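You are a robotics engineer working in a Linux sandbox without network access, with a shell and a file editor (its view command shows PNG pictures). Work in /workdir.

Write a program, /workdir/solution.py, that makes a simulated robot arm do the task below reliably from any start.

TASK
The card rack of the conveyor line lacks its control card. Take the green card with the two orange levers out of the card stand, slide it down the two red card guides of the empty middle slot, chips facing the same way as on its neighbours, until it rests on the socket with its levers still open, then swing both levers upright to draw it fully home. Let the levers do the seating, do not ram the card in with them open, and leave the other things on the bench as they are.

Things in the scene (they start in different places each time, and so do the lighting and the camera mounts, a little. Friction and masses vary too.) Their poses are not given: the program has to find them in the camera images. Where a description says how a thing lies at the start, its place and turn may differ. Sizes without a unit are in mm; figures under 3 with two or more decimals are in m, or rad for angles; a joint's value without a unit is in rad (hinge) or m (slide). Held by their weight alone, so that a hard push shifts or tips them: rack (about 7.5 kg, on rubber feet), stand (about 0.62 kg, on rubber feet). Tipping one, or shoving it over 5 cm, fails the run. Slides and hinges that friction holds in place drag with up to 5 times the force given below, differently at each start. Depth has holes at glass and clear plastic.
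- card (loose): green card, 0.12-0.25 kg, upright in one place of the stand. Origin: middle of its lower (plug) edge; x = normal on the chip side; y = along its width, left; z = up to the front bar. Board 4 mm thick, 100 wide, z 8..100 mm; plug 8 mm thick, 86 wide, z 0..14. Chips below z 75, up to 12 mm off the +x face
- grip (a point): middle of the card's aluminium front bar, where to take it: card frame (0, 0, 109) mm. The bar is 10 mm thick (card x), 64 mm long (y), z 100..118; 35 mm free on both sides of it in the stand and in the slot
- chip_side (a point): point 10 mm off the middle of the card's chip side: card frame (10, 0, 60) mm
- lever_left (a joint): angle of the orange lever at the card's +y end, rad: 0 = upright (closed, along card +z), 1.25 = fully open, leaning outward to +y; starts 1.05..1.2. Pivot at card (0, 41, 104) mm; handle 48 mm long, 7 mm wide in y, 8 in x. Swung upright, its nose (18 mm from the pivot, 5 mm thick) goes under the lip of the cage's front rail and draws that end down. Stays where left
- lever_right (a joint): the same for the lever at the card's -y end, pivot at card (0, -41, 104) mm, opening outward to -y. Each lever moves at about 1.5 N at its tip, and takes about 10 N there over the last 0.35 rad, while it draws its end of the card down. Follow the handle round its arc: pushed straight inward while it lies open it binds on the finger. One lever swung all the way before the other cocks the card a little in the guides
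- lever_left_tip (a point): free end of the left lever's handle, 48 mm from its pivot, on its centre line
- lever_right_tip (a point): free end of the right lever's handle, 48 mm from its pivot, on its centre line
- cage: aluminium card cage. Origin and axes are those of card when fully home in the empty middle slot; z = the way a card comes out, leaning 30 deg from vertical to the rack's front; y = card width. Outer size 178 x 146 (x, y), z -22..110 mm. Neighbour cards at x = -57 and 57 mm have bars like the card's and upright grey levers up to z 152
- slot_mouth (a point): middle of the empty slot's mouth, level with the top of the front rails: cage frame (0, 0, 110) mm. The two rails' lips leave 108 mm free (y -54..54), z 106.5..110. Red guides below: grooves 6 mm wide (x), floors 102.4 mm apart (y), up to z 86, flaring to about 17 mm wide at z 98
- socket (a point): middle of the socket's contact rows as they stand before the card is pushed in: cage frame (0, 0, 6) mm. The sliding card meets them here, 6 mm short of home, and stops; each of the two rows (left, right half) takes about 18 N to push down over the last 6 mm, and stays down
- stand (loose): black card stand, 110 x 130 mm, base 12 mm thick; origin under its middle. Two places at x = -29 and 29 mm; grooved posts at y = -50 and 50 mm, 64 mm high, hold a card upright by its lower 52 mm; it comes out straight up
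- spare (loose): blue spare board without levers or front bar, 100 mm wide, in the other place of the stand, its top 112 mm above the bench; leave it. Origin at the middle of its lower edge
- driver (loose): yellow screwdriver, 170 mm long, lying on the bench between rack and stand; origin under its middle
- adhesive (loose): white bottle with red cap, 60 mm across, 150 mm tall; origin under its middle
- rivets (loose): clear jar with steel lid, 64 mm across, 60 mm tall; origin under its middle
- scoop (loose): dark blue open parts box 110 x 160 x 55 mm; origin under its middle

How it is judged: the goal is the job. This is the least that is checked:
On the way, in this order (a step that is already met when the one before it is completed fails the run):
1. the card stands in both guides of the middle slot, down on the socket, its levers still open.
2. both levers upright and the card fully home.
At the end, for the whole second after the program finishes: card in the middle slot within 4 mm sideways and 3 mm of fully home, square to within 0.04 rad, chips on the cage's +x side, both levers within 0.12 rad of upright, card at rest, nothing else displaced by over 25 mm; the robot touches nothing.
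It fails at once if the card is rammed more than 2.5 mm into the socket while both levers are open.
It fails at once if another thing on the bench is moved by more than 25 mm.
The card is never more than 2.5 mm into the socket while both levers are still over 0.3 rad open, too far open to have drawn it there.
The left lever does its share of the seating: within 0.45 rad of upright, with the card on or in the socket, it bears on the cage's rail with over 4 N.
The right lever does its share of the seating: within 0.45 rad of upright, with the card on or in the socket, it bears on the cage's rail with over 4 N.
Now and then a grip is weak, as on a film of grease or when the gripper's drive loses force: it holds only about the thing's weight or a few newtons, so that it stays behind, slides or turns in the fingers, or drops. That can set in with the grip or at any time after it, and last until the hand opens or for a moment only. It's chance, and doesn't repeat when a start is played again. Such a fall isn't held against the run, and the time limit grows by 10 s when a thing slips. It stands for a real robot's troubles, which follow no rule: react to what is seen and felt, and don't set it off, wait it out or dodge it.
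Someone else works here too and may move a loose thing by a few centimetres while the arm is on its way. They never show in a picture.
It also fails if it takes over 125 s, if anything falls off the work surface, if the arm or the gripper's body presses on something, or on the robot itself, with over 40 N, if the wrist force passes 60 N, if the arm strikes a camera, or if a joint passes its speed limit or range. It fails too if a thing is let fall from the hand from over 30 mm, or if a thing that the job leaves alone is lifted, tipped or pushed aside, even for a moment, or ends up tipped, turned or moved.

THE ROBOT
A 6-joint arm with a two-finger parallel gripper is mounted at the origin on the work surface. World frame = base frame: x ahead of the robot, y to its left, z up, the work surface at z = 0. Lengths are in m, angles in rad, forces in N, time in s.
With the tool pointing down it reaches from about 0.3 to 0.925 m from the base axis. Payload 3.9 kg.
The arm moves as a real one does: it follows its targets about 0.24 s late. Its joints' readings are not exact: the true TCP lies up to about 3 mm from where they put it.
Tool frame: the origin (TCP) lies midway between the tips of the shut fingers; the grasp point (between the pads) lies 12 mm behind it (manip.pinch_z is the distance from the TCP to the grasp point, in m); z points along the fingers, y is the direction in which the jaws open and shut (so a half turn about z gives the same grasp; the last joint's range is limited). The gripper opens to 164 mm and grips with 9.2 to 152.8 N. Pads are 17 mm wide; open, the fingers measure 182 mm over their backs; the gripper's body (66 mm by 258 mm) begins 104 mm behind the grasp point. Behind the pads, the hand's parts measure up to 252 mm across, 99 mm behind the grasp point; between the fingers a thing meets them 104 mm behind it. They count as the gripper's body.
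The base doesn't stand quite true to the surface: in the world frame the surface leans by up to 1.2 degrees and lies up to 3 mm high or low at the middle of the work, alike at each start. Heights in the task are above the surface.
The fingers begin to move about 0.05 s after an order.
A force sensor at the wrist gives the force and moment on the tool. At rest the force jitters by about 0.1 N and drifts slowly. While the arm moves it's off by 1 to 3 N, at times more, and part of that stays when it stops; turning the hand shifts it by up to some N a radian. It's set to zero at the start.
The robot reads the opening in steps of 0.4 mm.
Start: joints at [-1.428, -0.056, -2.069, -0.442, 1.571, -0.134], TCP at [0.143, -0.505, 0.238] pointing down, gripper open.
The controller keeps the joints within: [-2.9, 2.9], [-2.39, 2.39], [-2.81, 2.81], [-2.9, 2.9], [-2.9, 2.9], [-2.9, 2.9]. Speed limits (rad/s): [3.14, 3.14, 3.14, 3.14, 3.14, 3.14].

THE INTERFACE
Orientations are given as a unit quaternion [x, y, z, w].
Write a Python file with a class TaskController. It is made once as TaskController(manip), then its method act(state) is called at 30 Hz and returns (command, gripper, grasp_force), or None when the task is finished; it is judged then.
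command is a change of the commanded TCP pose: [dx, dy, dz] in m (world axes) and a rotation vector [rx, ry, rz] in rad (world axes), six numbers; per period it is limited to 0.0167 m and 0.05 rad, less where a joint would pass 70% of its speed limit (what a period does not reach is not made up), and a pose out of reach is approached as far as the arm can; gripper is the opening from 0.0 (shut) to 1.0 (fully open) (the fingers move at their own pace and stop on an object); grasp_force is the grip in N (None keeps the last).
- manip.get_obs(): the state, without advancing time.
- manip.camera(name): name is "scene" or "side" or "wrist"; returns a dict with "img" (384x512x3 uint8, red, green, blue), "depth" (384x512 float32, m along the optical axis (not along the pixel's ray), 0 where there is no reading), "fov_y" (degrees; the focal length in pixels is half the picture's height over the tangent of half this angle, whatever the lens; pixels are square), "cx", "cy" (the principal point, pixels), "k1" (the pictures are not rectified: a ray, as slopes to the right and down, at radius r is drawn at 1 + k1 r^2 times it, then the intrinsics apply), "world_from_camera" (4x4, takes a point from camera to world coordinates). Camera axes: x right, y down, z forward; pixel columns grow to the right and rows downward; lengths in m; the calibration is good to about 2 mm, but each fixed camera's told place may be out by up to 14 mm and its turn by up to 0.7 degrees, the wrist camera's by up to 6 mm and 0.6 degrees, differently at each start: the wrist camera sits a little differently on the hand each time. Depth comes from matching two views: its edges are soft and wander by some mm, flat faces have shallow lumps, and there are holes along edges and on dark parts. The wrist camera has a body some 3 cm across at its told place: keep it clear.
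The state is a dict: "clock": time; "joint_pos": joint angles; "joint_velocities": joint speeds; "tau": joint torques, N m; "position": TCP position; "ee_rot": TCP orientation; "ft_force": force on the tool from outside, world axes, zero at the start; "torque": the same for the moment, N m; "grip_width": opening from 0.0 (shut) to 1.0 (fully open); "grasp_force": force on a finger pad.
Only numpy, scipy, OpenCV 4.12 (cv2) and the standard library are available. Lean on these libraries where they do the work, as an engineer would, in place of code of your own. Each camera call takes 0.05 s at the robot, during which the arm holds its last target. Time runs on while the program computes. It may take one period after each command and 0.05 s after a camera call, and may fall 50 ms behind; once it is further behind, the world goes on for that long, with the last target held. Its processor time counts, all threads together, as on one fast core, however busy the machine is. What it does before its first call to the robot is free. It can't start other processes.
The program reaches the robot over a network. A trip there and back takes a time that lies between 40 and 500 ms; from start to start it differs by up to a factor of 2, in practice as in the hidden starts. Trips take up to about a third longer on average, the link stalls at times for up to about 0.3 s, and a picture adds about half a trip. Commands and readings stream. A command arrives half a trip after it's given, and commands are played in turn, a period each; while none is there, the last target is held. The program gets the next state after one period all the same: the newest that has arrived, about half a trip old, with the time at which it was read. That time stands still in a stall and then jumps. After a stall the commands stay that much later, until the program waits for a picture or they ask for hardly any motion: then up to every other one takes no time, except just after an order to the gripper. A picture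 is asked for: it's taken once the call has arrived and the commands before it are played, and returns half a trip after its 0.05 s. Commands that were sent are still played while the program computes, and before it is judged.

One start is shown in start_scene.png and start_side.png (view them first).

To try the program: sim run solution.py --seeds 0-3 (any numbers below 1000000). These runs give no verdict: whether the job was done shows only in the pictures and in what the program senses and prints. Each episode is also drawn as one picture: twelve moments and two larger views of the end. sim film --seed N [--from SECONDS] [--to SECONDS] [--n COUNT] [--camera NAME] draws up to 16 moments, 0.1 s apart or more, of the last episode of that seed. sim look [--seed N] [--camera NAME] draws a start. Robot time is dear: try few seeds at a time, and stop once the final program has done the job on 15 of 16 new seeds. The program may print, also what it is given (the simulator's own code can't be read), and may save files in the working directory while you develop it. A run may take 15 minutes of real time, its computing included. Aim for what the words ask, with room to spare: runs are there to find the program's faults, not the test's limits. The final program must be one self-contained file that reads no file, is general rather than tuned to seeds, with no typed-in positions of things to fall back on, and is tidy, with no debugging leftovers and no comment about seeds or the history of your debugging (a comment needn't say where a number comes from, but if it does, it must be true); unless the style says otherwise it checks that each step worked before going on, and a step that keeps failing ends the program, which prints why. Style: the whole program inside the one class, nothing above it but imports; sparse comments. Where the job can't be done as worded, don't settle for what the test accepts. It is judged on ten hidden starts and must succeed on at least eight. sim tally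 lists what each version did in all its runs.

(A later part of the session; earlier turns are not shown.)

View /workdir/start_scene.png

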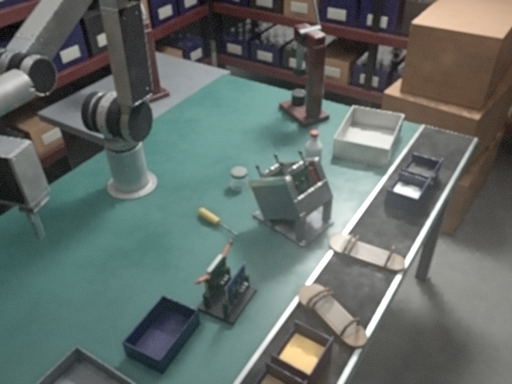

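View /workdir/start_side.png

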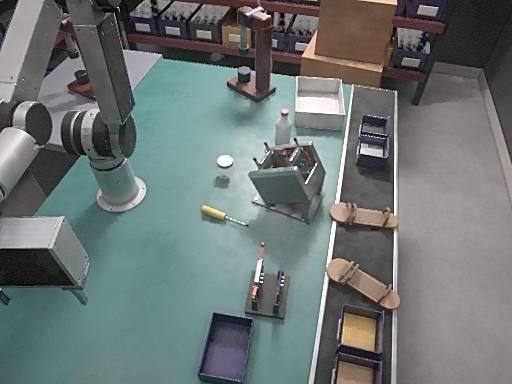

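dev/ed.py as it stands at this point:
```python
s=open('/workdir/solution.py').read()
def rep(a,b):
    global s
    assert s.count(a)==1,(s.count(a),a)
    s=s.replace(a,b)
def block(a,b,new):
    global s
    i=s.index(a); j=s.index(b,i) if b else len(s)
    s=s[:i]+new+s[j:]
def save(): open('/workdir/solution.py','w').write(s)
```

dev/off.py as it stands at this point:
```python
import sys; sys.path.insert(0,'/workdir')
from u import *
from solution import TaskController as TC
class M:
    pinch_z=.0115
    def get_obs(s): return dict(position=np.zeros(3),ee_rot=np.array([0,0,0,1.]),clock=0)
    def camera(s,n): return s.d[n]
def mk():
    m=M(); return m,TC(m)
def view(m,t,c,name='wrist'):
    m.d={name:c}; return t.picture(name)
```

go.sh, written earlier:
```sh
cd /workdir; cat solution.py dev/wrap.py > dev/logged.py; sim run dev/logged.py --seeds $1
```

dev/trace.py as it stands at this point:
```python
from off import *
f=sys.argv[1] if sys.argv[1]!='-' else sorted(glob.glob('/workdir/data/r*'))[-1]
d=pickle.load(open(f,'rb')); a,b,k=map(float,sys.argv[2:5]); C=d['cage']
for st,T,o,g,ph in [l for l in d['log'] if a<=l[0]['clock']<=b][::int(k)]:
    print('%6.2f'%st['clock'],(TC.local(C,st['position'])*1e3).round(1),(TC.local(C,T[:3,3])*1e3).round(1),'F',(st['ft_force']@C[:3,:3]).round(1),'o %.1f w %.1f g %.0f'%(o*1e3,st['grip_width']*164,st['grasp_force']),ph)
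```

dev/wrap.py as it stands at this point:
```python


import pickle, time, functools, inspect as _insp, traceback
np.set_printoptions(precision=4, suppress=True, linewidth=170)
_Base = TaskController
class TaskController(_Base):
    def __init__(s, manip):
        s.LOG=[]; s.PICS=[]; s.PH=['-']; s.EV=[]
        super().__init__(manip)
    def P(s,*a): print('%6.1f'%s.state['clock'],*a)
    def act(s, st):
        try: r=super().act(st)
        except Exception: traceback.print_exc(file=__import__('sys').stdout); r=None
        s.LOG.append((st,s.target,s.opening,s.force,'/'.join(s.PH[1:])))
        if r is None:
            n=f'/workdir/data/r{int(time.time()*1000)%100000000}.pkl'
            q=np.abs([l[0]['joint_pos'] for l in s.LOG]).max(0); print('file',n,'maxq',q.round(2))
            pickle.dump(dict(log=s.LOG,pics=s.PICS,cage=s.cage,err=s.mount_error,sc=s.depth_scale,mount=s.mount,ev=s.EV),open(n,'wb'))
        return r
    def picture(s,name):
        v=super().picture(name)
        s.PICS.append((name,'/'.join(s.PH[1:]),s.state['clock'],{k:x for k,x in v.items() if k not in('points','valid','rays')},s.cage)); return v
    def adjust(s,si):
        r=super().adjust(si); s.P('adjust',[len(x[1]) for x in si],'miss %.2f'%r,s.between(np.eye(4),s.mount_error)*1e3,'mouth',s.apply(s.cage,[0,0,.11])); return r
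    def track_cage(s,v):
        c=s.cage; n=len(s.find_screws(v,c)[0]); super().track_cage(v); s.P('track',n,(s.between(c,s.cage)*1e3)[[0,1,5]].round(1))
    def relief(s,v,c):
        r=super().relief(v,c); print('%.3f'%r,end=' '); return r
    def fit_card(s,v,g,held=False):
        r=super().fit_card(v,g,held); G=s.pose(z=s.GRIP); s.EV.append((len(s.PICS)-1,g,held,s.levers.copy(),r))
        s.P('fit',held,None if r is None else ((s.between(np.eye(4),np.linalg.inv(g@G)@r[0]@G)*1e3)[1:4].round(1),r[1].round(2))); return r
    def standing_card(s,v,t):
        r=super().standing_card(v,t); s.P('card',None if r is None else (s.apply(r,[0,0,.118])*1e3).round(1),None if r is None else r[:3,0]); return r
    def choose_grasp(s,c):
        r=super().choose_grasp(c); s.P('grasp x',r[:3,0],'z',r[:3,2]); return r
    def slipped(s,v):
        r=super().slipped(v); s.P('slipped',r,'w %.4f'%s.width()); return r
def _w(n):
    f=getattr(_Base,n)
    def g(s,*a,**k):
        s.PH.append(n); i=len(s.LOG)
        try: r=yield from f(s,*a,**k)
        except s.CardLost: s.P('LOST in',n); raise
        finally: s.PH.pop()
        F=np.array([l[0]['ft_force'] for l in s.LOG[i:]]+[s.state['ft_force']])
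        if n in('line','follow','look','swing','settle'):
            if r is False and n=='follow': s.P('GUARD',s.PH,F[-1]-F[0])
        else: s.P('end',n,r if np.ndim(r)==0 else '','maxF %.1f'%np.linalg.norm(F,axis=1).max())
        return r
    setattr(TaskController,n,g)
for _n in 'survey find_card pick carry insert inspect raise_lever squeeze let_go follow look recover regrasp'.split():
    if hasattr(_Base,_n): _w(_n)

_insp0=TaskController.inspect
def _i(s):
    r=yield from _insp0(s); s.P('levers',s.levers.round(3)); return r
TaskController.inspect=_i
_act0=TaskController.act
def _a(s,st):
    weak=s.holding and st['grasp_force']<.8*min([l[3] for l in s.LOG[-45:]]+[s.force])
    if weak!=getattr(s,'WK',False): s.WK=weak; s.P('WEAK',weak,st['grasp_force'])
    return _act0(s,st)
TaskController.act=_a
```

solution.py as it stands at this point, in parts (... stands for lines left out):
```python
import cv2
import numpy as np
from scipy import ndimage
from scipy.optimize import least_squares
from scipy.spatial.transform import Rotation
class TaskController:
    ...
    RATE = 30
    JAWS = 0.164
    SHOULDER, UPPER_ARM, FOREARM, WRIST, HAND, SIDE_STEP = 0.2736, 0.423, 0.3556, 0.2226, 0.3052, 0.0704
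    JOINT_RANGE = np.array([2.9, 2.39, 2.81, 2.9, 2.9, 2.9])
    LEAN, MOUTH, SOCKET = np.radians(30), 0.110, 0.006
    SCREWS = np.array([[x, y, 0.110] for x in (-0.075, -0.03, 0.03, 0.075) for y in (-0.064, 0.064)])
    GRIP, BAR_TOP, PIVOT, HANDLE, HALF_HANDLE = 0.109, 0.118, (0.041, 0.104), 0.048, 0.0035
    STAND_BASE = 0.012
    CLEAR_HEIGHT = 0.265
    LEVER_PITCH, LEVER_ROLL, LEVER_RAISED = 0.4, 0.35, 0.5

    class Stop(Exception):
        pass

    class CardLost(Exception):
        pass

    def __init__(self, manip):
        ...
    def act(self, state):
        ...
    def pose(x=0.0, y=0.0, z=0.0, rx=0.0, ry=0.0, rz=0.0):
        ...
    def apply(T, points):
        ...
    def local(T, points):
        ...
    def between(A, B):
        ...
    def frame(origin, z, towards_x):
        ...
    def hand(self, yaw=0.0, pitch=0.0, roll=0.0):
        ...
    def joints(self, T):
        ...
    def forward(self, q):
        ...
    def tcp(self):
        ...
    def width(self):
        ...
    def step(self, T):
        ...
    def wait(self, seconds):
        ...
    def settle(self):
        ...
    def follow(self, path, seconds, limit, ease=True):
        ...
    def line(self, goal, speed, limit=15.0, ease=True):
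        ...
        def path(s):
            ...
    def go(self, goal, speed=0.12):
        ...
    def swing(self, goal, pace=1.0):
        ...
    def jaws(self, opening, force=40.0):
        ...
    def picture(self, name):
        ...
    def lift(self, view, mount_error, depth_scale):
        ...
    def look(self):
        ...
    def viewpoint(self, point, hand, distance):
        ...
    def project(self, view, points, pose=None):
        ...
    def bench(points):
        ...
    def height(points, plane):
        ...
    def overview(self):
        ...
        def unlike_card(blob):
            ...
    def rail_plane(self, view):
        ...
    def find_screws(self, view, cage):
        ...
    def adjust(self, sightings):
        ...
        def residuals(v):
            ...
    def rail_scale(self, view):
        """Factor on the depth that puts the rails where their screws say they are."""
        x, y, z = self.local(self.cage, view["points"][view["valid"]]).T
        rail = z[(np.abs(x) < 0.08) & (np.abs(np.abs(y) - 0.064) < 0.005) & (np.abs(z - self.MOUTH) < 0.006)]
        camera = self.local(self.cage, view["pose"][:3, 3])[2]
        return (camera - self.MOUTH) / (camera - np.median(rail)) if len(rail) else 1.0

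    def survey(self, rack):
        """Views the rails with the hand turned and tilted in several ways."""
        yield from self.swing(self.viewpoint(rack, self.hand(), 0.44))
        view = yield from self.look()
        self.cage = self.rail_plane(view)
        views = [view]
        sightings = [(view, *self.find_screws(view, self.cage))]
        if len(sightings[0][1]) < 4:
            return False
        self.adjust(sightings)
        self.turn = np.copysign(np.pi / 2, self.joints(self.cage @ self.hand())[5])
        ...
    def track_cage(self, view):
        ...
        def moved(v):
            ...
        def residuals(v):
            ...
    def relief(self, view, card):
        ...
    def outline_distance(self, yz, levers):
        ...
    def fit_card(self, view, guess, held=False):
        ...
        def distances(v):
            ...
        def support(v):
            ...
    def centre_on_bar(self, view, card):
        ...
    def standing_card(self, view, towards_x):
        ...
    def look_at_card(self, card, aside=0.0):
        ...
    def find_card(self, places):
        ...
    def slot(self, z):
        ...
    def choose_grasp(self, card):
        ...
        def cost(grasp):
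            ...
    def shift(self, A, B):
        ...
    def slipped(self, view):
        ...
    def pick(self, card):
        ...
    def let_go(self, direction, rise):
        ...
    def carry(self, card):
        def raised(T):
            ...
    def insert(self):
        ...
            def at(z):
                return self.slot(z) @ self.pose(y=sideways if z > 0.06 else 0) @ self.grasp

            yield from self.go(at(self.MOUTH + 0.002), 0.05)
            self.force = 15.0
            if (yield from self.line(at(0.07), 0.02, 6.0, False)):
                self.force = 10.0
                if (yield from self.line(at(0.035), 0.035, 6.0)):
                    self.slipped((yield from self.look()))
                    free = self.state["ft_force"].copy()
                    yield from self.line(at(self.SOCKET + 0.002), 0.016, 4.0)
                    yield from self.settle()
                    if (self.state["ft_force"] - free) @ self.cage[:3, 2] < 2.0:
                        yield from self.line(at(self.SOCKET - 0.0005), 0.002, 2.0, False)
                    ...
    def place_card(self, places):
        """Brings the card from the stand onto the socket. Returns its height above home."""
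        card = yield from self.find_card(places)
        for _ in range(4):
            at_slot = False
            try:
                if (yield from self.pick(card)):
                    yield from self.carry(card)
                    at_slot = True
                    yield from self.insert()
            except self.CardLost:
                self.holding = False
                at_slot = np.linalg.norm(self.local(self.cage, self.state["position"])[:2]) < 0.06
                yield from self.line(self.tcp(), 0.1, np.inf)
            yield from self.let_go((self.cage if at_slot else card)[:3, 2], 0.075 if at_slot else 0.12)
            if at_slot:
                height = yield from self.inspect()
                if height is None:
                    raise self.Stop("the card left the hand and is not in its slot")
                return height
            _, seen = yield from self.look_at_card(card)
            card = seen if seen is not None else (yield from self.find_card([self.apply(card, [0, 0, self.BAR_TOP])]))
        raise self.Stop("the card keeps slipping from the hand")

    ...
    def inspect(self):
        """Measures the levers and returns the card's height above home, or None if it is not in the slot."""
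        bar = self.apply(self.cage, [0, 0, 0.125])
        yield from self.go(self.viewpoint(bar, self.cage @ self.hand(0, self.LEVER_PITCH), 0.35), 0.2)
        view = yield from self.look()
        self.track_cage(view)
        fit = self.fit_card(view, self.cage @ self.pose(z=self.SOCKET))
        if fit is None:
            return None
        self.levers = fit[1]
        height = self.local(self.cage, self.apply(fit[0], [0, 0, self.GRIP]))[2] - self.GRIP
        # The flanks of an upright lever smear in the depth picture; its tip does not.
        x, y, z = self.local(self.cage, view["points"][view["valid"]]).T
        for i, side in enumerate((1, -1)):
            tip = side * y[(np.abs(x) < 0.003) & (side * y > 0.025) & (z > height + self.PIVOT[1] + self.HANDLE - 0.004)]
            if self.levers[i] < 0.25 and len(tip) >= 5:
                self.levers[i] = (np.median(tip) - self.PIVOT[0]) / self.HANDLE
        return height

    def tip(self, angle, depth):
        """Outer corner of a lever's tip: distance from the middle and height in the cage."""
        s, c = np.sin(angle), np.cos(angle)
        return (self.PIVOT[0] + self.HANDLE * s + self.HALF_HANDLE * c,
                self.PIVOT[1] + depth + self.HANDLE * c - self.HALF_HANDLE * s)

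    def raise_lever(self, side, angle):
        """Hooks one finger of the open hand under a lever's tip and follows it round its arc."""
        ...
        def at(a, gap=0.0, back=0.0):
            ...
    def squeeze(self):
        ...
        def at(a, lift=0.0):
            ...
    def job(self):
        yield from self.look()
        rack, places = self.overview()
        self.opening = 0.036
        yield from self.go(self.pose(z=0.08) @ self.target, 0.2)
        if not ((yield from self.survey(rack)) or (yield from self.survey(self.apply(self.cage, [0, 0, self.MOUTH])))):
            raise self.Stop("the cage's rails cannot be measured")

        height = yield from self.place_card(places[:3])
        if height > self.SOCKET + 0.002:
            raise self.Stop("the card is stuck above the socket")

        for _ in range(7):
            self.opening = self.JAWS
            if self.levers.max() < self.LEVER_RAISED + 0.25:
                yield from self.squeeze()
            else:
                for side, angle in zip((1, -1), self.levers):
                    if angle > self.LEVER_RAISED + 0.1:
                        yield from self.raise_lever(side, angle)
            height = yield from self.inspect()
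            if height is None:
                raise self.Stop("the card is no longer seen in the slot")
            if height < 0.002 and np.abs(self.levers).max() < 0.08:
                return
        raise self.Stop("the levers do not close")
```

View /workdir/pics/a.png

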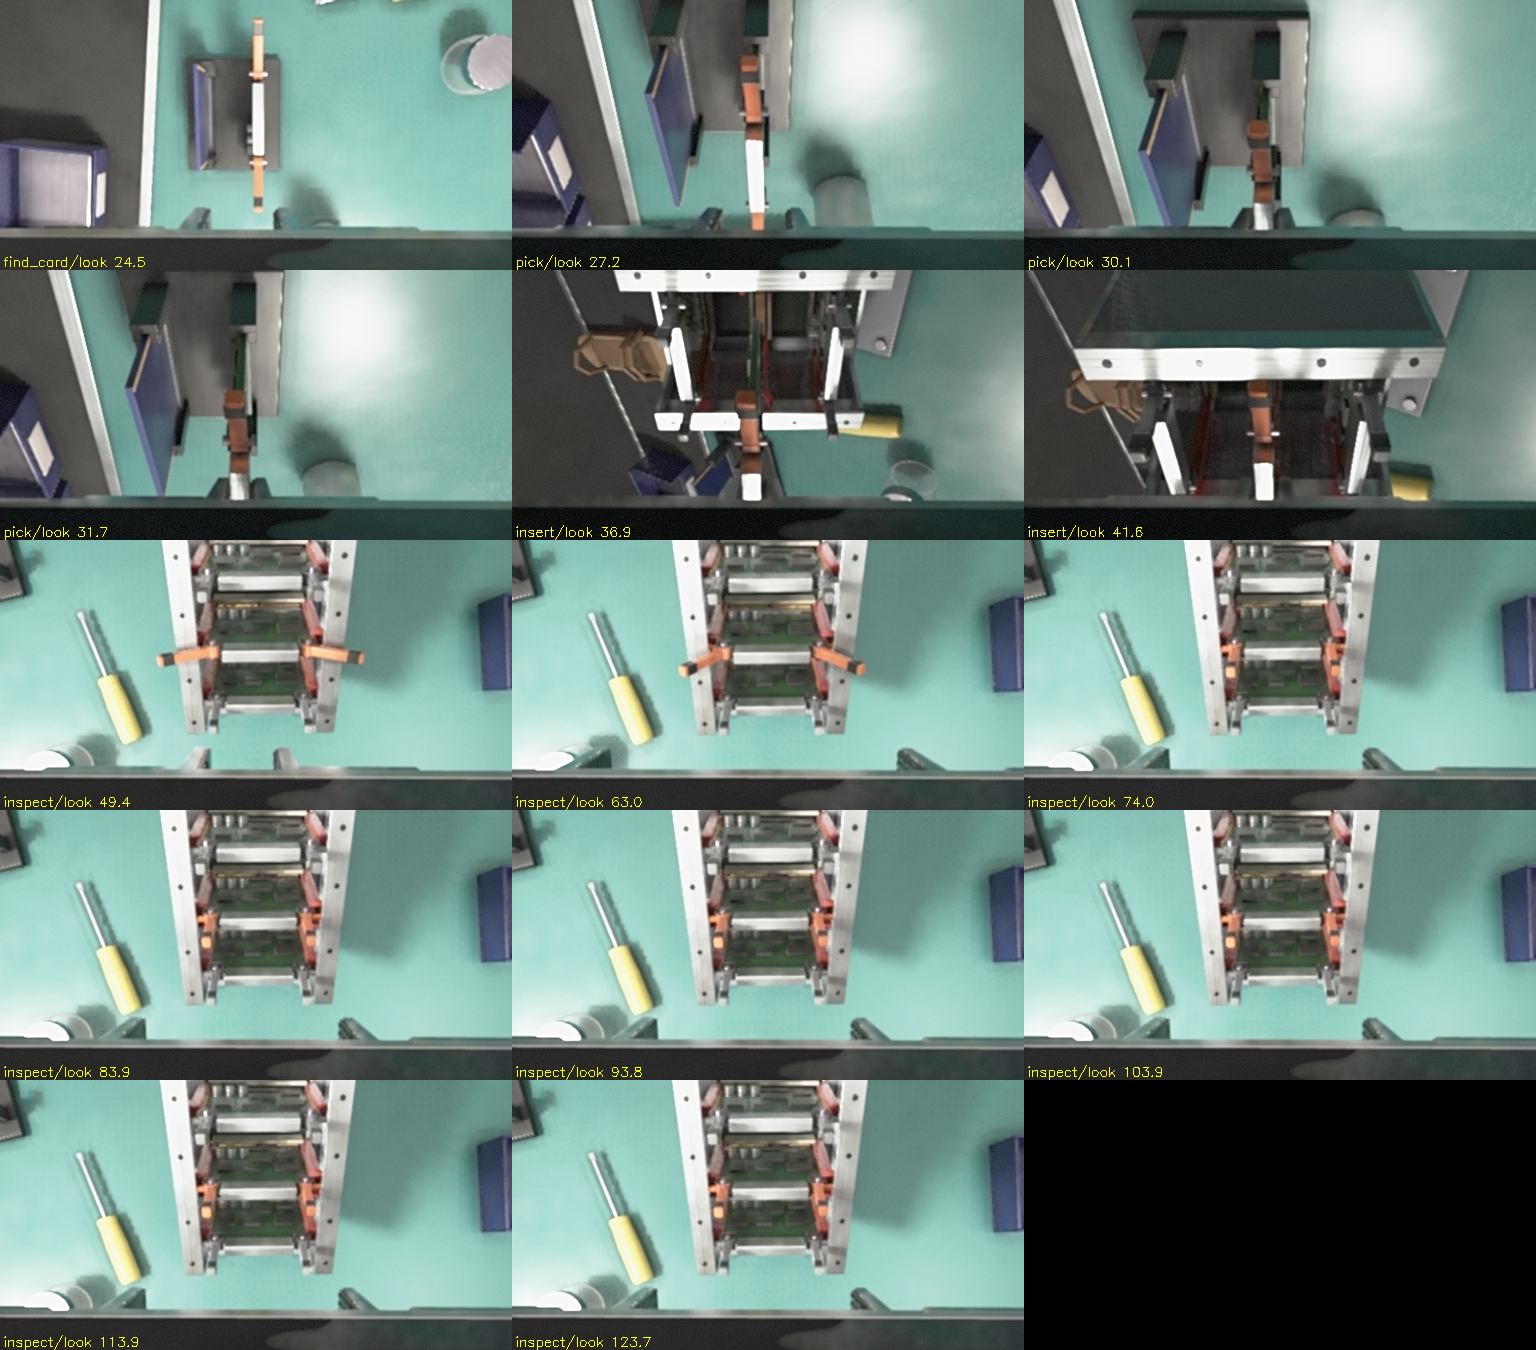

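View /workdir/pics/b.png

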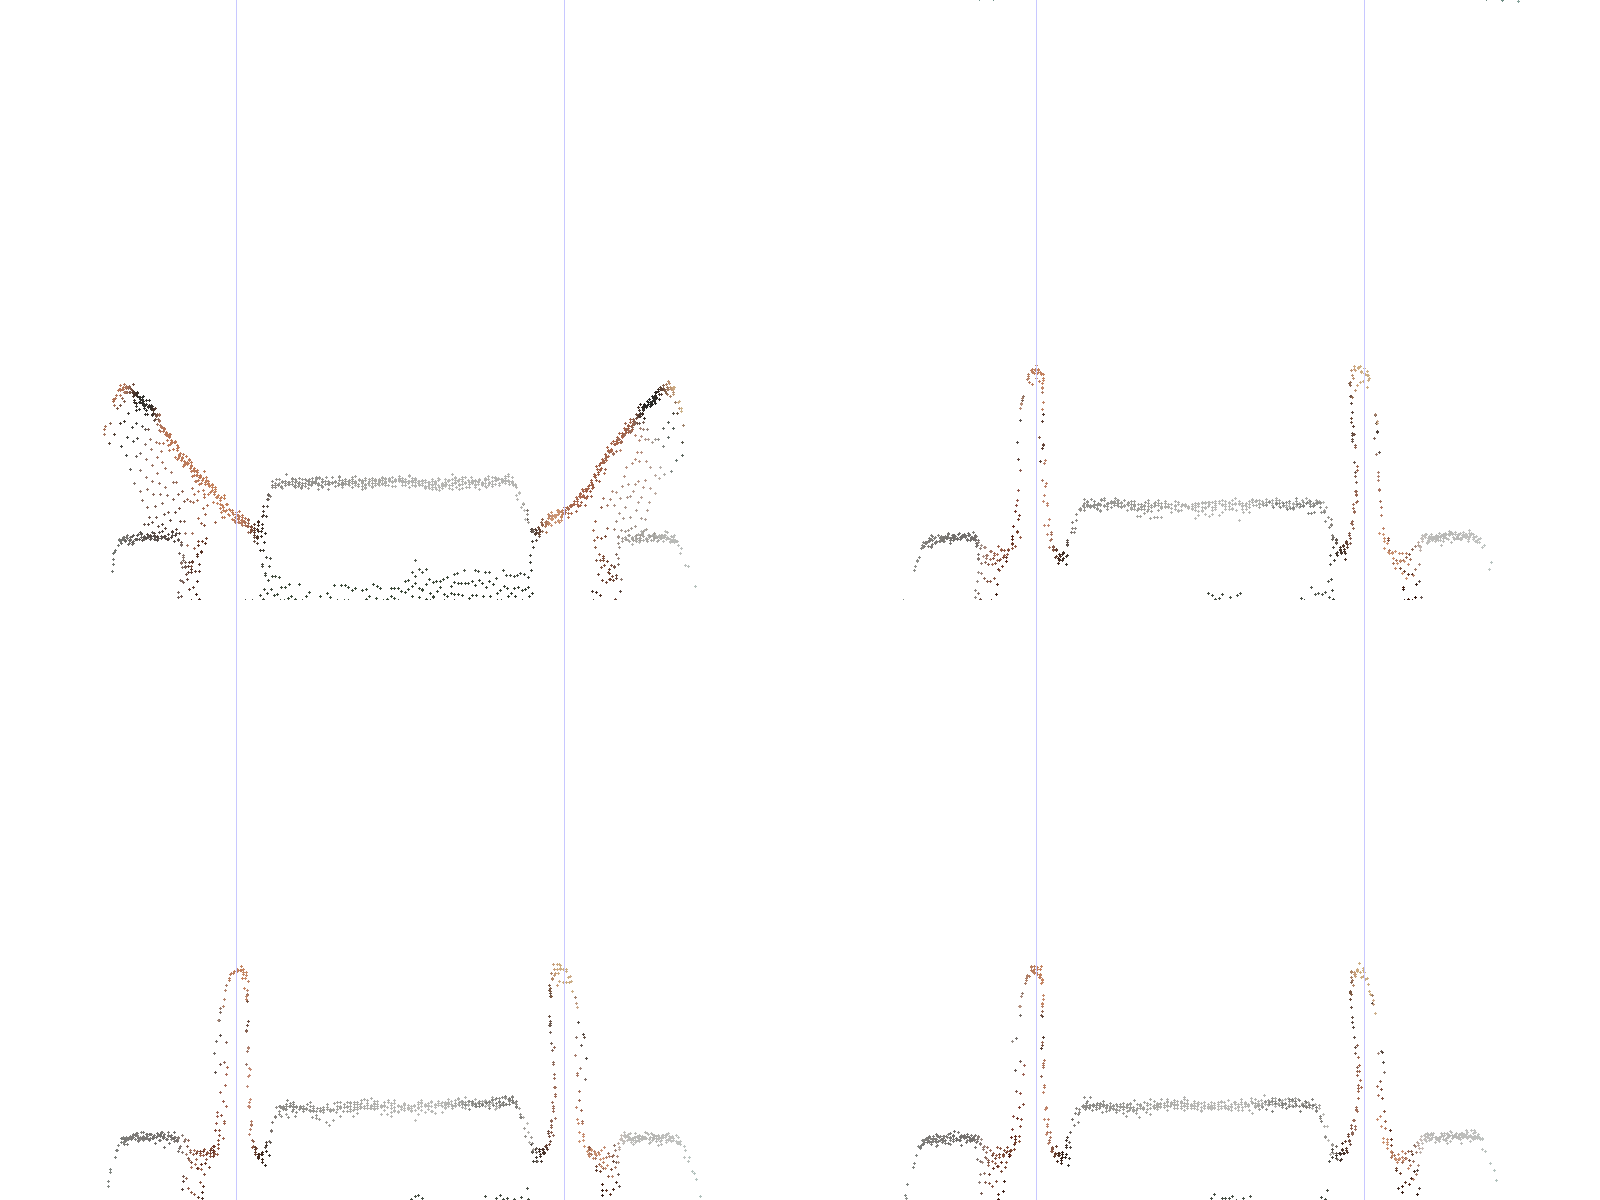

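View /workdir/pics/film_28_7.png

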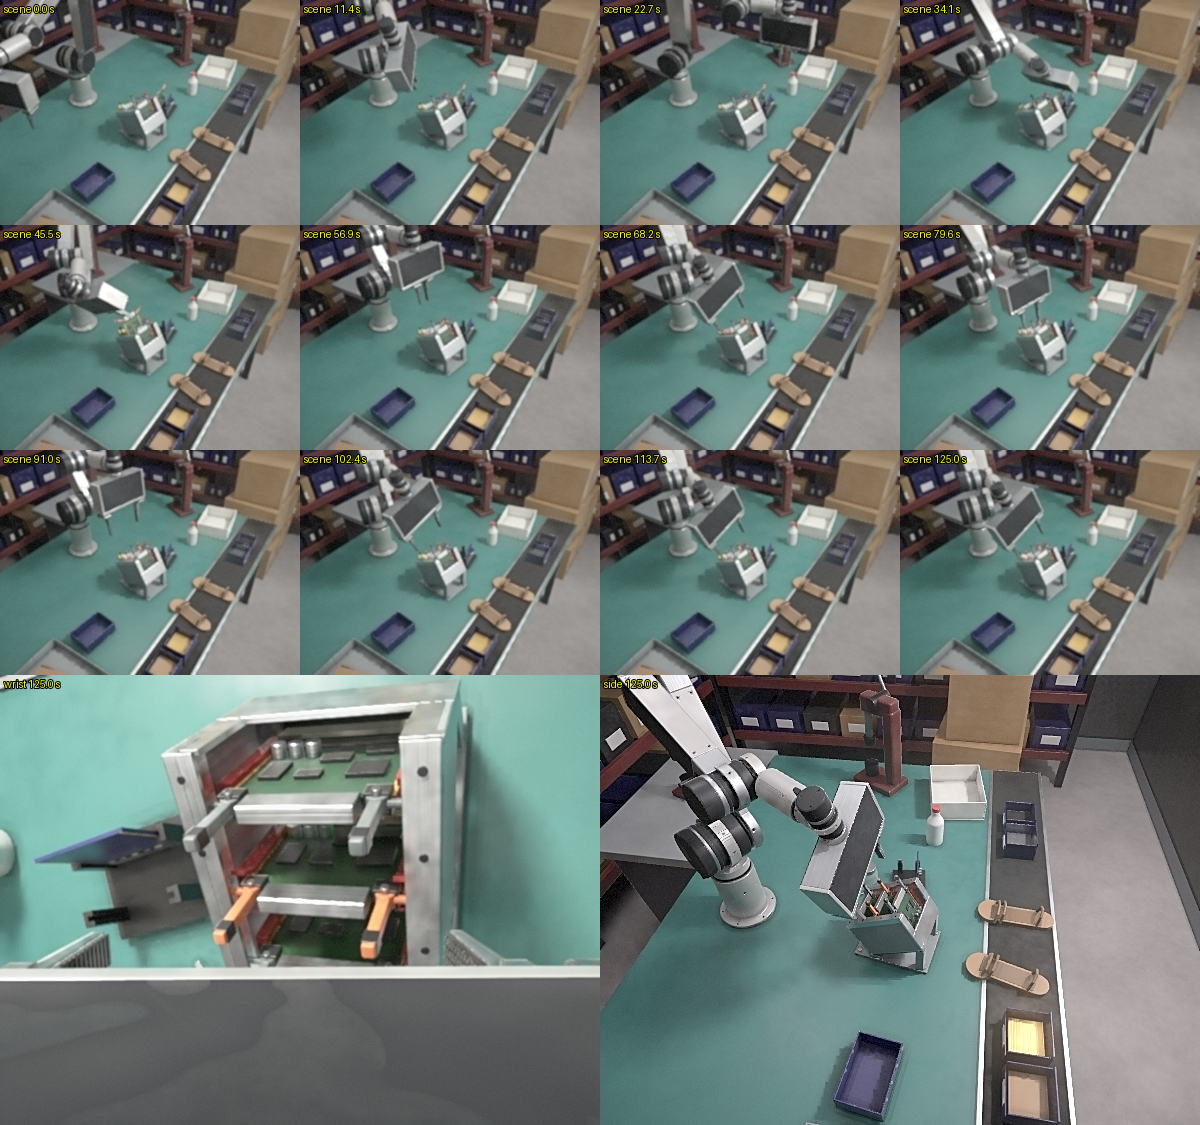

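```bash
cd /workdir/dev; python3 - <<'E'
from ed import *
block("        fit = self.fit_card(view, self.cage @ self.pose(z=self.SOCKET))","    def tip(",'''        x, y, z = self.local(self.cage, view["points"][view["valid"]]).T
        in_slot = (np.abs(x) < 0.0035) & (z > self.MOUTH + 0.003) & (z < 0.19)
        bar = z[in_slot & (np.abs(y) < 0.025)]
        if len(bar) < 60:
            return None
        height = np.median(bar) - self.BAR_TOP
        for i, side in enumerate((1, -1)):
            out, up = side * y[in_slot] - self.PIVOT[0], z[in_slot] - height - self.PIVOT[1]
            tip = (np.abs(np.hypot(out, up) - self.HANDLE + 0.002) < 0.004) & (out > -0.012) & (up > 0.01)
            if tip.sum() < 4:
                return None
            # The points lie on the handle's upper face, which is off its centre line when it leans.
            self.levers[i] = 1.04 * np.percentile(np.arctan2(out[tip], up[tip]), 40)
        return height

''')
rep("""        bar = self.apply(self.cage, [0, 0, 0.125])
        yield from self.go(self.viewpoint(bar, self.cage @ self.hand(0, self.LEVER_PITCH), 0.35), 0.2)
        view = yield from self.look()
        self.track_cage(view)
""","""        middle = self.apply(self.cage, [0, 0, 0.125])
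        yield from self.go(self.viewpoint(middle, self.cage @ self.hand(0, self.LEVER_PITCH), 0.35), 0.2)
        for _ in range(3):
            view = yield from self.look()
            self.track_cage(view)
            height = self.card_in_slot(view)
            if height is not None:
                return height
        raise self.Stop("the card is not seen in its slot")

    def card_in_slot(self, view):
""")
rep('''"""Measures the levers and returns the card's height above home, or None if it is not in the slot."""''','''"""Measures the levers' angles and returns the card's height above home."""''')
rep("""                height = yield from self.inspect()
                if height is None:
                    raise self.Stop("the card left the hand and is not in its slot")
                return height
""","""                return (yield from self.inspect())
""")
rep("""            if height is None:
                raise self.Stop("the card is no longer seen in the slot")
""","")
rep("at(self.SOCKET - 0.0005)","at(self.SOCKET)")
save()
E
cat > t4.py <<'E'
from off import *
for f in sorted(glob.glob('/workdir/data/r*')):
    d=pickle.load(open(f,'rb')); m,t=mk(); t.mount_error=d['err']; t.mount=d['mount']; t.depth_scale=d.get('sc',1); t.cage=d['cage']; print(f)
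    E={e[0]:e for e in d['ev']}
    for i,(n,ph,tm,c,cage) in enumerate(d['pics']):
        if 'inspect' in ph: print('  ',t.card_in_slot(view(m,t,c)),t.levers,E[i][4][1] if i in E else '')
E
python3 t4.py; python3 trace.py /workdir/data/r14785915.pkl 37 46.3 5
```

```text
/workdir/data/r14335916.pkl
   0.005773403758132095 [1.0805 1.0547] [1.121  1.0858]
   -0.0004123159968464907 [-0.0514 -0.0092] [0.0438 0.0251]
/workdir/data/r14555624.pkl
   0.003914980903595031 [1.0467 1.1506] [1.0816 1.1957]
   0.003917321473706645 [0.6074 0.6107] [0.6785 0.6646]
   -0.0010146967508984084 [-0.0464 -0.0072] [0.0507 0.0813]
/workdir/data/r14607172.pkl
   0.0068041474933444035 [1.1604 1.0816] [1.2274 1.0909]
   0.006656982038850234 [0.5746 0.6214] [0.6595 0.6406]
   0.0014131683687717 [-0.0389 -0.0089] [ 0.0839 -0.0084]
/workdir/data/r14785915.pkl
   0.006138462345882306 [1.0895 1.1374] [1.1053 1.1535]
   0.006309417981569226 [0.617  0.6526] [0.6666 0.6731]
   0.0006364223815907288 [-0.0329 -0.0134] [0.5308 0.0959]
   0.00046748234039431513 [-0.0406 -0.0279] [0.5242 0.0869]
   0.0005707416637303064 [-0.0415 -0.0101] [0.5203 0.0879]
   0.0004732149154706433 [-0.045  -0.0126] [0.5157 0.0916]
   0.00035461881091998493 [-0.0253 -0.0265] [0.5233 0.0778]
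   0.0006306057418064559 [-0.0499 -0.0171] [0.5401 0.0814]
 37.19 [ -0.1   7.5 229. ] [ -0.1   7.5 228.7] F [-1.2 -0.8 -1.5] o 0.0 w 9.5 g 50 insert/follow
 37.55 [ -0.2   7.6 229. ] [ -0.7   8.1 219. ] F [-1.2 -1.1 -1.5] o 0.0 w 9.5 g 50 insert/follow
 37.73 [ -0.2   7.5 228.9] [ -1.2   8.5 211.5] F [-1.2 -0.9 -1.2] o 0.0 w 9.5 g 50 insert/follow
 37.89 [ -0.2   7.1 226. ] [ -1.2   8.5 208.2] F [-1.  -0.9 -1. ] o 0.0 w 9.5 g 50 insert/follow
 38.07 [ -0.9   7.6 217.8] [ -1.2   8.5 204.8] F [-0.8 -0.3 -2.3] o 0.0 w 9.9 g 15 insert/follow
 38.23 [ -1.2   8.1 212.2] [ -1.2   8.5 201.5] F [-1.4 -1.4 -1.6] o 0.0 w 9.9 g 15 insert/follow
 38.35 [ -1.2   8.3 209.2] [ -1.2   8.5 198.2] F [-0.4 -0.9 -2.1] o 0.0 w 9.9 g 15 insert/follow
 38.56 [ -1.3   8.4 204.8] [ -1.2   8.5 194.8] F [-1.2 -1.6 -1.4] o 0.0 w 9.9 g 15 insert/follow
 38.73 [ -1.2   8.5 201.3] [ -1.2   8.5 191.5] F [-1.1 -1.  -1.6] o 0.0 w 9.9 g 15 insert/follow
 38.88 [ -1.2   8.5 198.3] [ -1.2   8.5 188.2] F [-1.  -1.  -1.6] o 0.0 w 9.9 g 15 insert/follow
 39.07 [ -1.3   8.5 194.6] [ -1.2   8.5 184.8] F [-0.8 -0.8 -1.5] o 0.0 w 9.9 g 15 insert/follow
 39.23 [ -1.2   8.4 191.2] [ -1.2   8.5 181.5] F [-0.9 -0.6 -1. ] o 0.0 w 9.9 g 15 insert/follow
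 39.40 [ -1.2   8.4 187.9] [ -1.2   8.5 178.2] F [-0.8 -0.9 -1.1] o 0.0 w 9.9 g 15 insert/follow
 39.57 [ -1.3   8.5 184.6] [ -1.2   8.5 174.8] F [-0.5 -0.6 -1. ] o 0.0 w 9.9 g 15 insert/follow
 39.72 [ -1.3   8.5 181.6] [ -1.2   8.5 171.5] F [-0.8 -0.7 -0.8] o 0.0 w 9.9 g 15 insert/follow
 39.85 [ -1.1   8.5 179.1] [ -1.2   8.4 169.1] F [-0.4 -0.4 -1.1] o 0.0 w 9.9 g 15 insert/follow
 40.07 [ -0.9   8.4 175.2] [ -1.2   8.4 165.3] F [ 0.4 -0.9 -0.7] o 0.0 w 9.9 g 15 insert/follow
 40.23 [ -1.1   8.5 172. ] [ -1.2   8.4 158.1] F [ 0.5 -0.6 -1.1] o 0.0 w 9.9 g 10 insert/follow
 40.39 [ -1.3   8.5 169.3] [ -1.2   8.4 149.3] F [-0.1 -1.1  0. ] o 0.0 w 9.9 g 8 insert/follow
 40.54 [ -1.3   8.5 165.7] [ -1.2   8.4 141.3] F [ 0.6 -0.2 -0.7] o 0.0 w 9.9 g 10 insert/follow
 40.73 [ -1.3   8.4 158.5] [ -1.2   8.4 135.9] F [-0.  -0.2 -1. ] o 0.0 w 9.9 g 10 insert/follow
 40.90 [ -1.2   8.3 150. ] [ -1.2   8.4 134.5] F [ 0.  -0.4 -0.5] o 0.0 w 9.9 g 10 insert/look
 41.06 [ -1.2   8.3 142.7] [ -1.2   8.4 134.5] F [ 0.6 -0.6 -0.6] o 0.0 w 9.9 g 10 insert/look
 41.23 [ -1.3   8.4 137.4] [ -1.2   8.4 134.5] F [ 0.1 -0.6 -1.7] o 0.0 w 9.9 g 10 insert/look
 41.39 [ -1.3   8.4 135.2] [ -1.2   8.4 134.5] F [ 0.7 -0.3 -0.9] o 0.0 w 9.9 g 10 insert/look
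 41.56 [ -1.2   8.4 134.6] [ -1.2   8.4 134.5] F [ 0.5 -0.6 -1.1] o 0.0 w 9.9 g 10 insert/look
 42.13 [ -1.2   8.4 134.4] [ -1.3   8.5 133.6] F [ 0.6 -0.5 -0.9] o 0.0 w 9.9 g 10 insert/follow
 42.28 [ -1.2   8.4 134.4] [ -1.3   8.6 131.4] F [ 0.5 -0.5 -1. ] o 0.0 w 9.9 g 10 insert/follow
 42.47 [ -1.3   8.4 134.3] [ -1.3   8.7 128. ] F [ 0.3 -0.5 -1.2] o 0.0 w 9.9 g 10 insert/follow
 42.63 [ -1.3   8.5 133.3] [ -1.2   8.9 123.9] F [ 0.3 -0.7 -0.7] o 0.0 w 9.9 g 10 insert/follow
 42.78 [ -1.2   8.5 131.5] [ -1.2   9.  119.9] F [ 0.5 -0.6 -0.9] o 0.0 w 9.9 g 10 insert/follow
 42.97 [ -1.2   8.7 128.1] [ -1.2   9.2 116.5] F [ 0.1 -0.2 -1. ] o 0.0 w 9.9 g 10 insert/follow
 43.12 [ -1.2   8.8 124.4] [ -1.2   9.3 114.3] F [-0.  -0.9 -0.6] o 0.0 w 9.9 g 10 insert/follow
 43.25 [ -1.2   8.9 121.5] [ -1.2   9.3 113.5] F [ 0.8 -0.8 -1.1] o 0.0 w 9.9 g 10 insert/follow
 43.45 [ -1.2   9.1 117.3] [ -1.2   9.3 113.5] F [ 0.2 -0.4 -0.8] o 0.0 w 9.9 g 10 insert
 43.63 [ -1.2   9.2 114.8] [ -1.2   9.3 113.5] F [ 0.4 -0.8 -1.4] o 0.0 w 9.9 g 10 insert
 43.80 [ -1.2   9.2 113.8] [ -1.2   9.3 113.5] F [ 0.4 -0.8 -1.1] o 0.0 w 9.9 g 10 insert
 43.94 [ -1.1   9.3 113.6] [ -1.2   9.3 113.3] F [ 0.5 -1.  -1. ] o 0.0 w 9.9 g 10 insert/follow
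 44.12 [ -1.2   9.3 113.5] [ -1.2   9.3 113. ] F [ 0.3 -1.1 -1. ] o 0.0 w 9.9 g 10 insert/follow
 44.29 [ -1.2   9.3 113.5] [ -1.2   9.3 112.7] F [ 0.5 -1.  -1.2] o 0.0 w 9.9 g 10 insert/follow
 44.47 [ -1.1   9.3 113.3] [ -1.2   9.3 112.3] F [ 0.3 -0.9 -1.1] o 0.0 w 9.9 g 10 insert/follow
 44.62 [ -1.2   9.3 113. ] [ -1.2   9.3 112. ] F [ 0.6 -0.9 -0.9] o 0.0 w 9.9 g 10 insert/follow
 44.79 [ -1.1   9.3 112.7] [ -1.2   9.3 111.7] F [ 0.5 -1.  -1.2] o 0.0 w 9.9 g 10 insert/follow
 44.97 [ -1.2   9.3 112.3] [ -1.2   9.3 111.4] F [ 0.3 -0.7 -1.3] o 0.0 w 9.9 g 10 insert/follow
 45.13 [ -1.1   9.3 112. ] [ -1.2   9.3 111. ] F [ 0.6 -0.7 -1.1] o 0.0 w 9.9 g 10 insert/follow
 45.30 [ -1.2   9.3 111.7] [ -1.2   9.3 111. ] F [ 0.5 -0.6 -1.2] o 0.0 w 9.9 g 10 let_go
 45.45 [ -1.2   9.3 111.4] [ -1.2   9.3 111. ] F [ 0.2 -1.  -0.8] o 0.0 w 9.9 g 10 let_go
 45.62 [ -0.9   9.2 111.2] [ -1.2   9.3 111. ] F [-0.8 -2.5  4.8] o 36.0 w 9.9 g 10 let_go
 45.77 [ -0.9   9.2 111.1] [ -1.2   9.3 111. ] F [-1.  -3.3  7.1] o 36.0 w 9.9 g 10 let_go
 45.97 [ -1.1   9.4 111. ] [ -1.2   9.3 111. ] F [-0.4 -0.8  0.3] o 36.0 w 17.9 g 0 let_go
 46.12 [ -1.2   9.4 111. ] [ -1.2   9.3 113. ] F [-0.5 -0.9  0.3] o 36.0 w 34.2 g 0 let_go/follow
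 46.30 [ -1.2   9.5 111. ] [ -1.2   9.3 133.4] F [-0.3 -0.8  0.3] o 36.0 w 35.8 g 0 let_go/follow
```

```bash
cd /workdir/dev; cat > t5.py <<'E'
from off import *
for f in sorted(glob.glob('/workdir/data/r*'))[int(sys.argv[1]):]:
    d=pickle.load(open(f,'rb')); L=[l for l in d['log'] if 'insert' in l[4] or 'carry' in l[4]]; print(f)
    last=None;o=[]
    for st,T,op,g,ph in L:
        k=(round(g),round(st['grasp_force']),round(st['grip_width']*164,1))
        if k!=last:o.append('%.2f:%s'%(st['clock'],k))
        last=k
    print(' '.join(o))
E
python3 t5.py 0;  python3 trace.py /workdir/data/r14785915.pkl 40 41 1
```

```text
/workdir/data/r14335916.pkl
34.92:(50, 50, 9.5) 40.28:(15, 50, 9.5) 40.58:(15, 15, 9.9)
/workdir/data/r14555624.pkl
33.68:(50, 50, 9.5) 37.29:(50, 38, 9.5) 37.33:(50, 23, 9.9) 37.36:(50, 21, 9.9) 37.39:(50, 20, 9.9) 39.46:(15, 20, 9.9) 39.72:(15, 15, 9.9) 41.58:(10, 15, 9.9) 41.92:(10, 10, 9.9)
/workdir/data/r14607172.pkl
32.58:(50, 50, 9.5) 38.34:(15, 50, 9.5) 38.70:(15, 15, 9.9) 40.46:(10, 15, 9.9) 40.82:(10, 10, 9.9)
/workdir/data/r14785915.pkl
32.17:(50, 50, 9.5) 37.76:(15, 50, 9.5) 38.03:(15, 15, 9.9) 39.82:(10, 15, 9.9) 40.17:(10, 10, 9.9) 40.36:(10, 9, 9.9) 40.39:(10, 8, 9.9) 40.43:(10, 10, 9.9)
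 40.03 [ -0.9   8.4 175.8] [ -1.2   8.4 166.4] F [ 0.5 -0.5 -0.8] o 0.0 w 9.9 g 15 insert/follow
 40.07 [ -0.9   8.4 175.2] [ -1.2   8.4 165.3] F [ 0.4 -0.9 -0.7] o 0.0 w 9.9 g 15 insert/follow
 40.07 [ -0.9   8.4 175.2] [ -1.2   8.4 164. ] F [ 0.4 -0.9 -0.7] o 0.0 w 9.9 g 15 insert/follow
 40.09 [ -0.9   8.4 174.7] [ -1.2   8.4 162.7] F [ 0.7 -1.2 -1.2] o 0.0 w 9.9 g 15 insert/follow
 40.12 [ -0.9   8.4 174. ] [ -1.2   8.4 161.2] F [ 1.1 -0.6 -1.3] o 0.0 w 9.9 g 15 insert/follow
 40.17 [ -1.    8.5 173. ] [ -1.2   8.4 159.7] F [ 0.9 -0.4 -1.2] o 0.0 w 9.9 g 10 insert/follow
 40.23 [ -1.1   8.5 172. ] [ -1.2   8.4 158.1] F [ 0.5 -0.6 -1.1] o 0.0 w 9.9 g 10 insert/follow
 40.26 [ -1.1   8.5 171.4] [ -1.2   8.4 156.4] F [ 0.8 -0.7 -1.3] o 0.0 w 9.9 g 10 insert/follow
 40.29 [ -1.2   8.5 170.9] [ -1.2   8.4 154.6] F [ 0.8 -1.1 -1. ] o 0.0 w 9.9 g 10 insert/follow
 40.33 [ -1.2   8.5 170.4] [ -1.2   8.4 152.9] F [ 0.8 -0.8 -1.1] o 0.0 w 9.9 g 10 insert/follow
 40.36 [ -1.2   8.5 169.9] [ -1.2   8.4 151.1] F [ 0.1 -0.8 -0.3] o 0.0 w 9.9 g 9 insert/follow
 40.39 [ -1.3   8.5 169.3] [ -1.2   8.4 149.3] F [-0.1 -1.1  0. ] o 0.0 w 9.9 g 8 insert/follow
 40.43 [ -1.3   8.5 168.4] [ -1.2   8.4 147.6] F [-0.2 -1.  -1.1] o 0.0 w 9.9 g 10 insert/follow
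 40.47 [ -1.3   8.5 167.7] [ -1.2   8.4 145.9] F [-0.1 -0.8 -0.5] o 0.0 w 9.9 g 10 insert/follow
 40.48 [ -1.3   8.5 167.5] [ -1.2   8.4 144.3] F [-0.3 -0.8 -1.2] o 0.0 w 9.9 g 10 insert/follow
 40.51 [ -1.3   8.5 166.7] [ -1.2   8.4 142.7] F [ 0.  -0.6 -0.7] o 0.0 w 9.9 g 10 insert/follow
 40.54 [ -1.3   8.5 165.7] [ -1.2   8.4 141.3] F [ 0.6 -0.2 -0.7] o 0.0 w 9.9 g 10 insert/follow
 40.57 [ -1.3   8.4 164.9] [ -1.2   8.4 139.9] F [ 0.2 -0.4 -0.3] o 0.0 w 9.9 g 10 insert/follow
 40.60 [ -1.3   8.4 163.7] [ -1.2   8.4 138.7] F [ 0.1 -0.6 -1.1] o 0.0 w 9.9 g 10 insert/follow
 40.67 [ -1.3   8.4 161.1] [ -1.2   8.4 137.6] F [ 0.4  0.7 -0.8] o 0.0 w 9.9 g 10 insert/follow
 40.69 [ -1.2   8.4 160. ] [ -1.2   8.4 136.7] F [ 0.4  0.2 -1. ] o 0.0 w 9.9 g 10 insert/follow
 40.73 [ -1.3   8.4 158.5] [ -1.2   8.4 135.9] F [-0.  -0.2 -1. ] o 0.0 w 9.9 g 10 insert/follow
 40.76 [ -1.2   8.3 157. ] [ -1.2   8.4 135.3] F [ 0.7 -0.5 -1. ] o 0.0 w 9.9 g 10 insert/follow
 40.79 [ -1.2   8.4 155.4] [ -1.2   8.4 134.8] F [ 0.3 -0.5 -0.8] o 0.0 w 9.9 g 10 insert/follow
 40.83 [ -1.2   8.4 153.3] [ -1.2   8.4 134.6] F [ 0.4 -0.5 -0.5] o 0.0 w 9.9 g 10 insert/follow
 40.87 [ -1.2   8.3 151.6] [ -1.2   8.4 134.5] F [ 0.6 -0.7 -0.8] o 0.0 w 9.9 g 10 insert/follow
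 40.90 [ -1.2   8.3 150. ] [ -1.2   8.4 134.5] F [ 0.  -0.4 -0.5] o 0.0 w 9.9 g 10 insert/look
 40.93 [ -1.2   8.3 148.4] [ -1.2   8.4 134.5] F [ 0.8 -0.8 -1. ] o 0.0 w 9.9 g 10 insert/look
 40.97 [ -1.2   8.4 146.8] [ -1.2   8.4 134.5] F [ 0.9 -1.  -1.5] o 0.0 w 9.9 g 10 insert/look
 41.00 [ -1.3   8.3 145.2] [ -1.2   8.4 134.5] F [ 0.6 -0.5 -1.6] o 0.0 w 9.9 g 10 insert/look
```

```bash
cd /workdir/dev; python3 - <<'E'
from ed import *
rep("1.04 * np.percentile(np.arctan2(out[tip], up[tip]), 40)","1.05 * np.median(np.arctan2(out[tip], up[tip]))")
rep("0.4, 0.35, 0.5\n","0.4, 0.35, 0.45\n")
rep("self.LEVER_RAISED + 0.25:","self.LEVER_RAISED + 0.28:")
rep("self.LEVER_RAISED + 0.1:","self.LEVER_RAISED + 0.2:")
save()
s=open('wrap.py').read()
s=s.replace("        if r is None:\n","        if r is None or (st['clock']>122 and not hasattr(s,'SV')):\n            s.SV=1\n")
s=s.replace("print('%.3f'%r,end=' ')","print('%.2f'%r,end=' ')")
s=s.replace("        s.P('fit',held","        if held or r is None: s.P('fit',held")
open('wrap.py','w').write(s)
E
python3 t4.py | tail -12; bash go.sh 8-11; bash go.sh 13-15
```

```text
   0.0068041474933444035 [1.1756 1.0963] [1.2274 1.0909]
   0.006656982038850234 [0.5908 0.6347] [0.6595 0.6406]
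   0.0014131683687717 [-0.0294 -0.0042] [ 0.0839 -0.0084]
/workdir/data/r14785915.pkl
   0.006138462345882306 [1.1048 1.1635] [1.1053 1.1535]
   0.006309417981569226 [0.6277 0.6711] [0.6666 0.6731]
   0.0006364223815907288 [-0.02   -0.0065] [0.5308 0.0959]
   0.00046748234039431513 [-0.036  -0.0162] [0.5242 0.0869]
   0.0005707416637303064 [-0.034  -0.0029] [0.5203 0.0879]
   0.0004732149154706433 [-0.0351 -0.0026] [0.5157 0.0916]
   0.00035461881091998493 [-0.0126 -0.0148] [0.5233 0.0778]
   0.0006306057418064559 [-0.0362 -0.0082] [0.5401 0.0814]
seed 8: ran (40.36 s, 0.1 s of it while the program computed)
  peaks (forces smoothed over 0.04 s; joint_speed as a share of its limit): {'wrist_N': 2.04, 'joint_speed': 0.44}
  printed:
       6.6 adjust [5] miss 0.11 [-0.  0.  0. -0.  0. -0.] mouth [0.4321 0.2189 0.1693]
      18.6 adjust [5, 8, 5, 6, 8] miss 0.26 [ 1.7829 -3.0373  1.8342 -2.3521 -5.4644  4.0653] mouth [0.4341 0.2197 0.1684]
    0.07 0.08 0.06 0.08 0.09 0.09 0.05 0.06 0.07 0.08   18.6 end survey True maxF 4.4
      21.6 card None None
      24.8 card None None
      28.2 card None None
      31.4 card None None
      35.5 card None None
      38.8 card None None
    Stopped: the card is not standing in its stand
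    file /workdir/data/r14880066.pkl maxq [1.43 0.37 2.11 0.44 1.9  1.77]
seed 9: ran (35.29 s, 0.11 s of it while the program computed)
  peaks (forces smoothed over 0.04 s; joint_speed as a share of its limit): {'wrist_N': 2.36, 'joint_speed': 0.45}
  printed:
       5.1 adjust [6] miss 0.09 [ 0.  0.  0.  0.  0. -0.] mouth [ 0.539  -0.1474  0.1734]
      16.1 adjust [6, 8, 5, 7, 8] miss 0.26 [-1.3097 -0.9136  2.3211 -6.2854 -6.3723  7.5278] mouth [ 0.5367 -0.1433  0.1713]
    0.07 0.07 0.06 0.07 0.07 0.07 0.05 0.08 0.06 0.07   16.1 end survey True maxF 3.4
      18.6 card None None
      21.6 card None None
      24.6 card None None
      27.7 card None None
      30.7 card None None
      33.8 card None None
    Stopped: the card is not standing in its stand
    file /workdir/data/r14879097.pkl maxq [1.43 0.41 2.07 0.44 1.75 2.15]
seed 10: ran (38.21 s, 0.11 s of it while the program computed)
  peaks (forces smoothed over 0.04 s; joint_speed as a share of its limit): {'wrist_N': 2.57, 'joint_speed': 0.44}
  printed:
       6.4 adjust [7] miss 0.09 [ 0. -0. -0.  0.  0.  0.] mouth [0.5128 0.262  0.1673]
      17.4 adjust [7, 8, 7, 6, 8] miss 0.14 [ 2.6738 -3.7859 -2.327  -3.2662  2.94    9.7787] mouth [0.5153 0.2579 0.1688]
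    0.06 0.07 0.05 0.08 0.08 0.09 0.05 0.08 0.06 0.08   17.4 end survey True maxF 5.3
      20.2 card None None
      23.2 card None None
      26.3 card None None
      29.6 card None None
      33.6 card None None
      36.7 card None None
    Stopped: the card is not standing in its stand
    file /workdir/data/r14879333.pkl maxq [1.43 0.33 2.07 0.44 1.92 1.85]
seed 11: ran (40.01 s, 0.21 s of it while the program computed)
  peaks (forces smoothed over 0.04 s; joint_speed as a share of its limit): {'wrist_N': 3.86, 'joint_speed': 0.44}
  printed:
       6.0 adjust [8] miss 0.18 [ 0.  0.  0.  0. -0.  0.] mouth [0.5335 0.123  0.1672]
      17.7 adjust [8, 8, 6, 7, 8] miss 0.22 [-1.4633 -4.9778 -1.9772 -1.4742 -8.8141  4.9217] mouth [0.5385 0.1285 0.1692]
    0.05 0.08 0.06 0.10 0.10 0.09 0.05 0.07 0.07 0.08   17.7 end survey True maxF 5.3
      20.7 card None None
      23.9 card None None
      28.3 card None None
      31.4 card None None
      35.3 card None None
      38.5 card None None
    Stopped: the card is not standing in its stand
    file /workdir/data/r14880297.pkl maxq [1.43 0.41 2.07 0.44 1.92 1.96]
seed 8 drawn, picture: /workdir/pics/film_32_8.png
seed 9 drawn, picture: /workdir/pics/film_32_9.png
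seed 10 drawn, picture: /workdir/pics/film_32_10.png
seed 11 drawn, picture: /workdir/pics/film_32_11.png
4 run
seed 13: ran (35.88 s, 0.16 s of it while the program computed)
  peaks (forces smoothed over 0.04 s; joint_speed as a share of its limit): {'wrist_N': 2.2, 'joint_speed': 0.46}
  printed:
       4.9 adjust [7] miss 0.05 [-0.  0.  0. -0.  0.  0.] mouth [ 0.4314 -0.1216  0.1735]
      16.2 adjust [7, 8, 5, 7, 8] miss 0.31 [-1.8789 -1.7111  3.9648 -6.1678 -8.0057  5.6282] mouth [ 0.4296 -0.1161  0.1702]
    0.05 0.07 0.06 0.07 0.07 0.08 0.06 0.08 0.07 0.08   16.2 end survey True maxF 3.6
      18.7 card None None
      21.9 card None None
      25.1 card None None
      28.3 card None None
      31.3 card None None
      34.3 card None None
    Stopped: the card is not standing in its stand
    file /workdir/data/r14899892.pkl maxq [1.43 0.44 2.17 0.44 1.8  1.91]
seed 14: ran (34.64 s, 0.14 s of it while the program computed)
  peaks (forces smoothed over 0.04 s; joint_speed as a share of its limit): {'wrist_N': 2.67, 'joint_speed': 0.46}
  printed:
       4.5 adjust [7] miss 0.09 [-0.  0. -0. -0. -0. -0.] mouth [ 0.5458 -0.2759  0.1723]
      15.3 adjust [7, 8, 6, 7, 8] miss 0.22 [-1.3135 -2.1689  0.4195 -1.1477  0.5657  4.7773] mouth [ 0.5474 -0.275   0.1719]
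    0.06 0.08 0.07 0.07 0.08 0.07 0.05 0.08 0.05 0.09   15.3 end survey True maxF 3.5
      18.1 card None None
      21.1 card None None
      24.2 card None None
      27.2 card None None
      30.1 card None None
      33.1 card None None
    Stopped: the card is not standing in its stand
    file /workdir/data/r14899349.pkl maxq [1.43 0.39 2.08 0.5  1.7  2.37]
seed 15: ran (38.66 s, 0.12 s of it while the program computed)
  peaks (forces smoothed over 0.04 s; joint_speed as a share of its limit): {'wrist_N': 2.35, 'joint_speed': 0.44}
  printed:
       6.3 adjust [6] miss 0.09 [-0. -0. -0.  0. -0. -0.] mouth [0.518  0.3201 0.174 ]
      17.6 adjust [6, 8, 6, 6, 8] miss 0.16 [4.1798 0.2549 4.3937 6.3394 2.8852 5.9625] mouth [0.52   0.3146 0.1689]
    0.05 0.07 0.07 0.06 0.09 0.08 0.06 0.05 0.08 0.08   17.6 end survey True maxF 3.5
      20.8 card None None
      23.8 card None None
      26.9 card None None
      30.0 card None None
      34.0 card None None
      37.1 card None None
    Stopped: the card is not standing in its stand
    file /workdir/data/r14900804.pkl maxq [1.43 0.51 2.07 0.44 1.91 2.26]
seed 13 drawn, picture: /workdir/pics/film_35_13.png
seed 14 drawn, picture: /workdir/pics/film_35_14.png
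seed 15 drawn, picture: /workdir/pics/film_35_15.png
3 run
```

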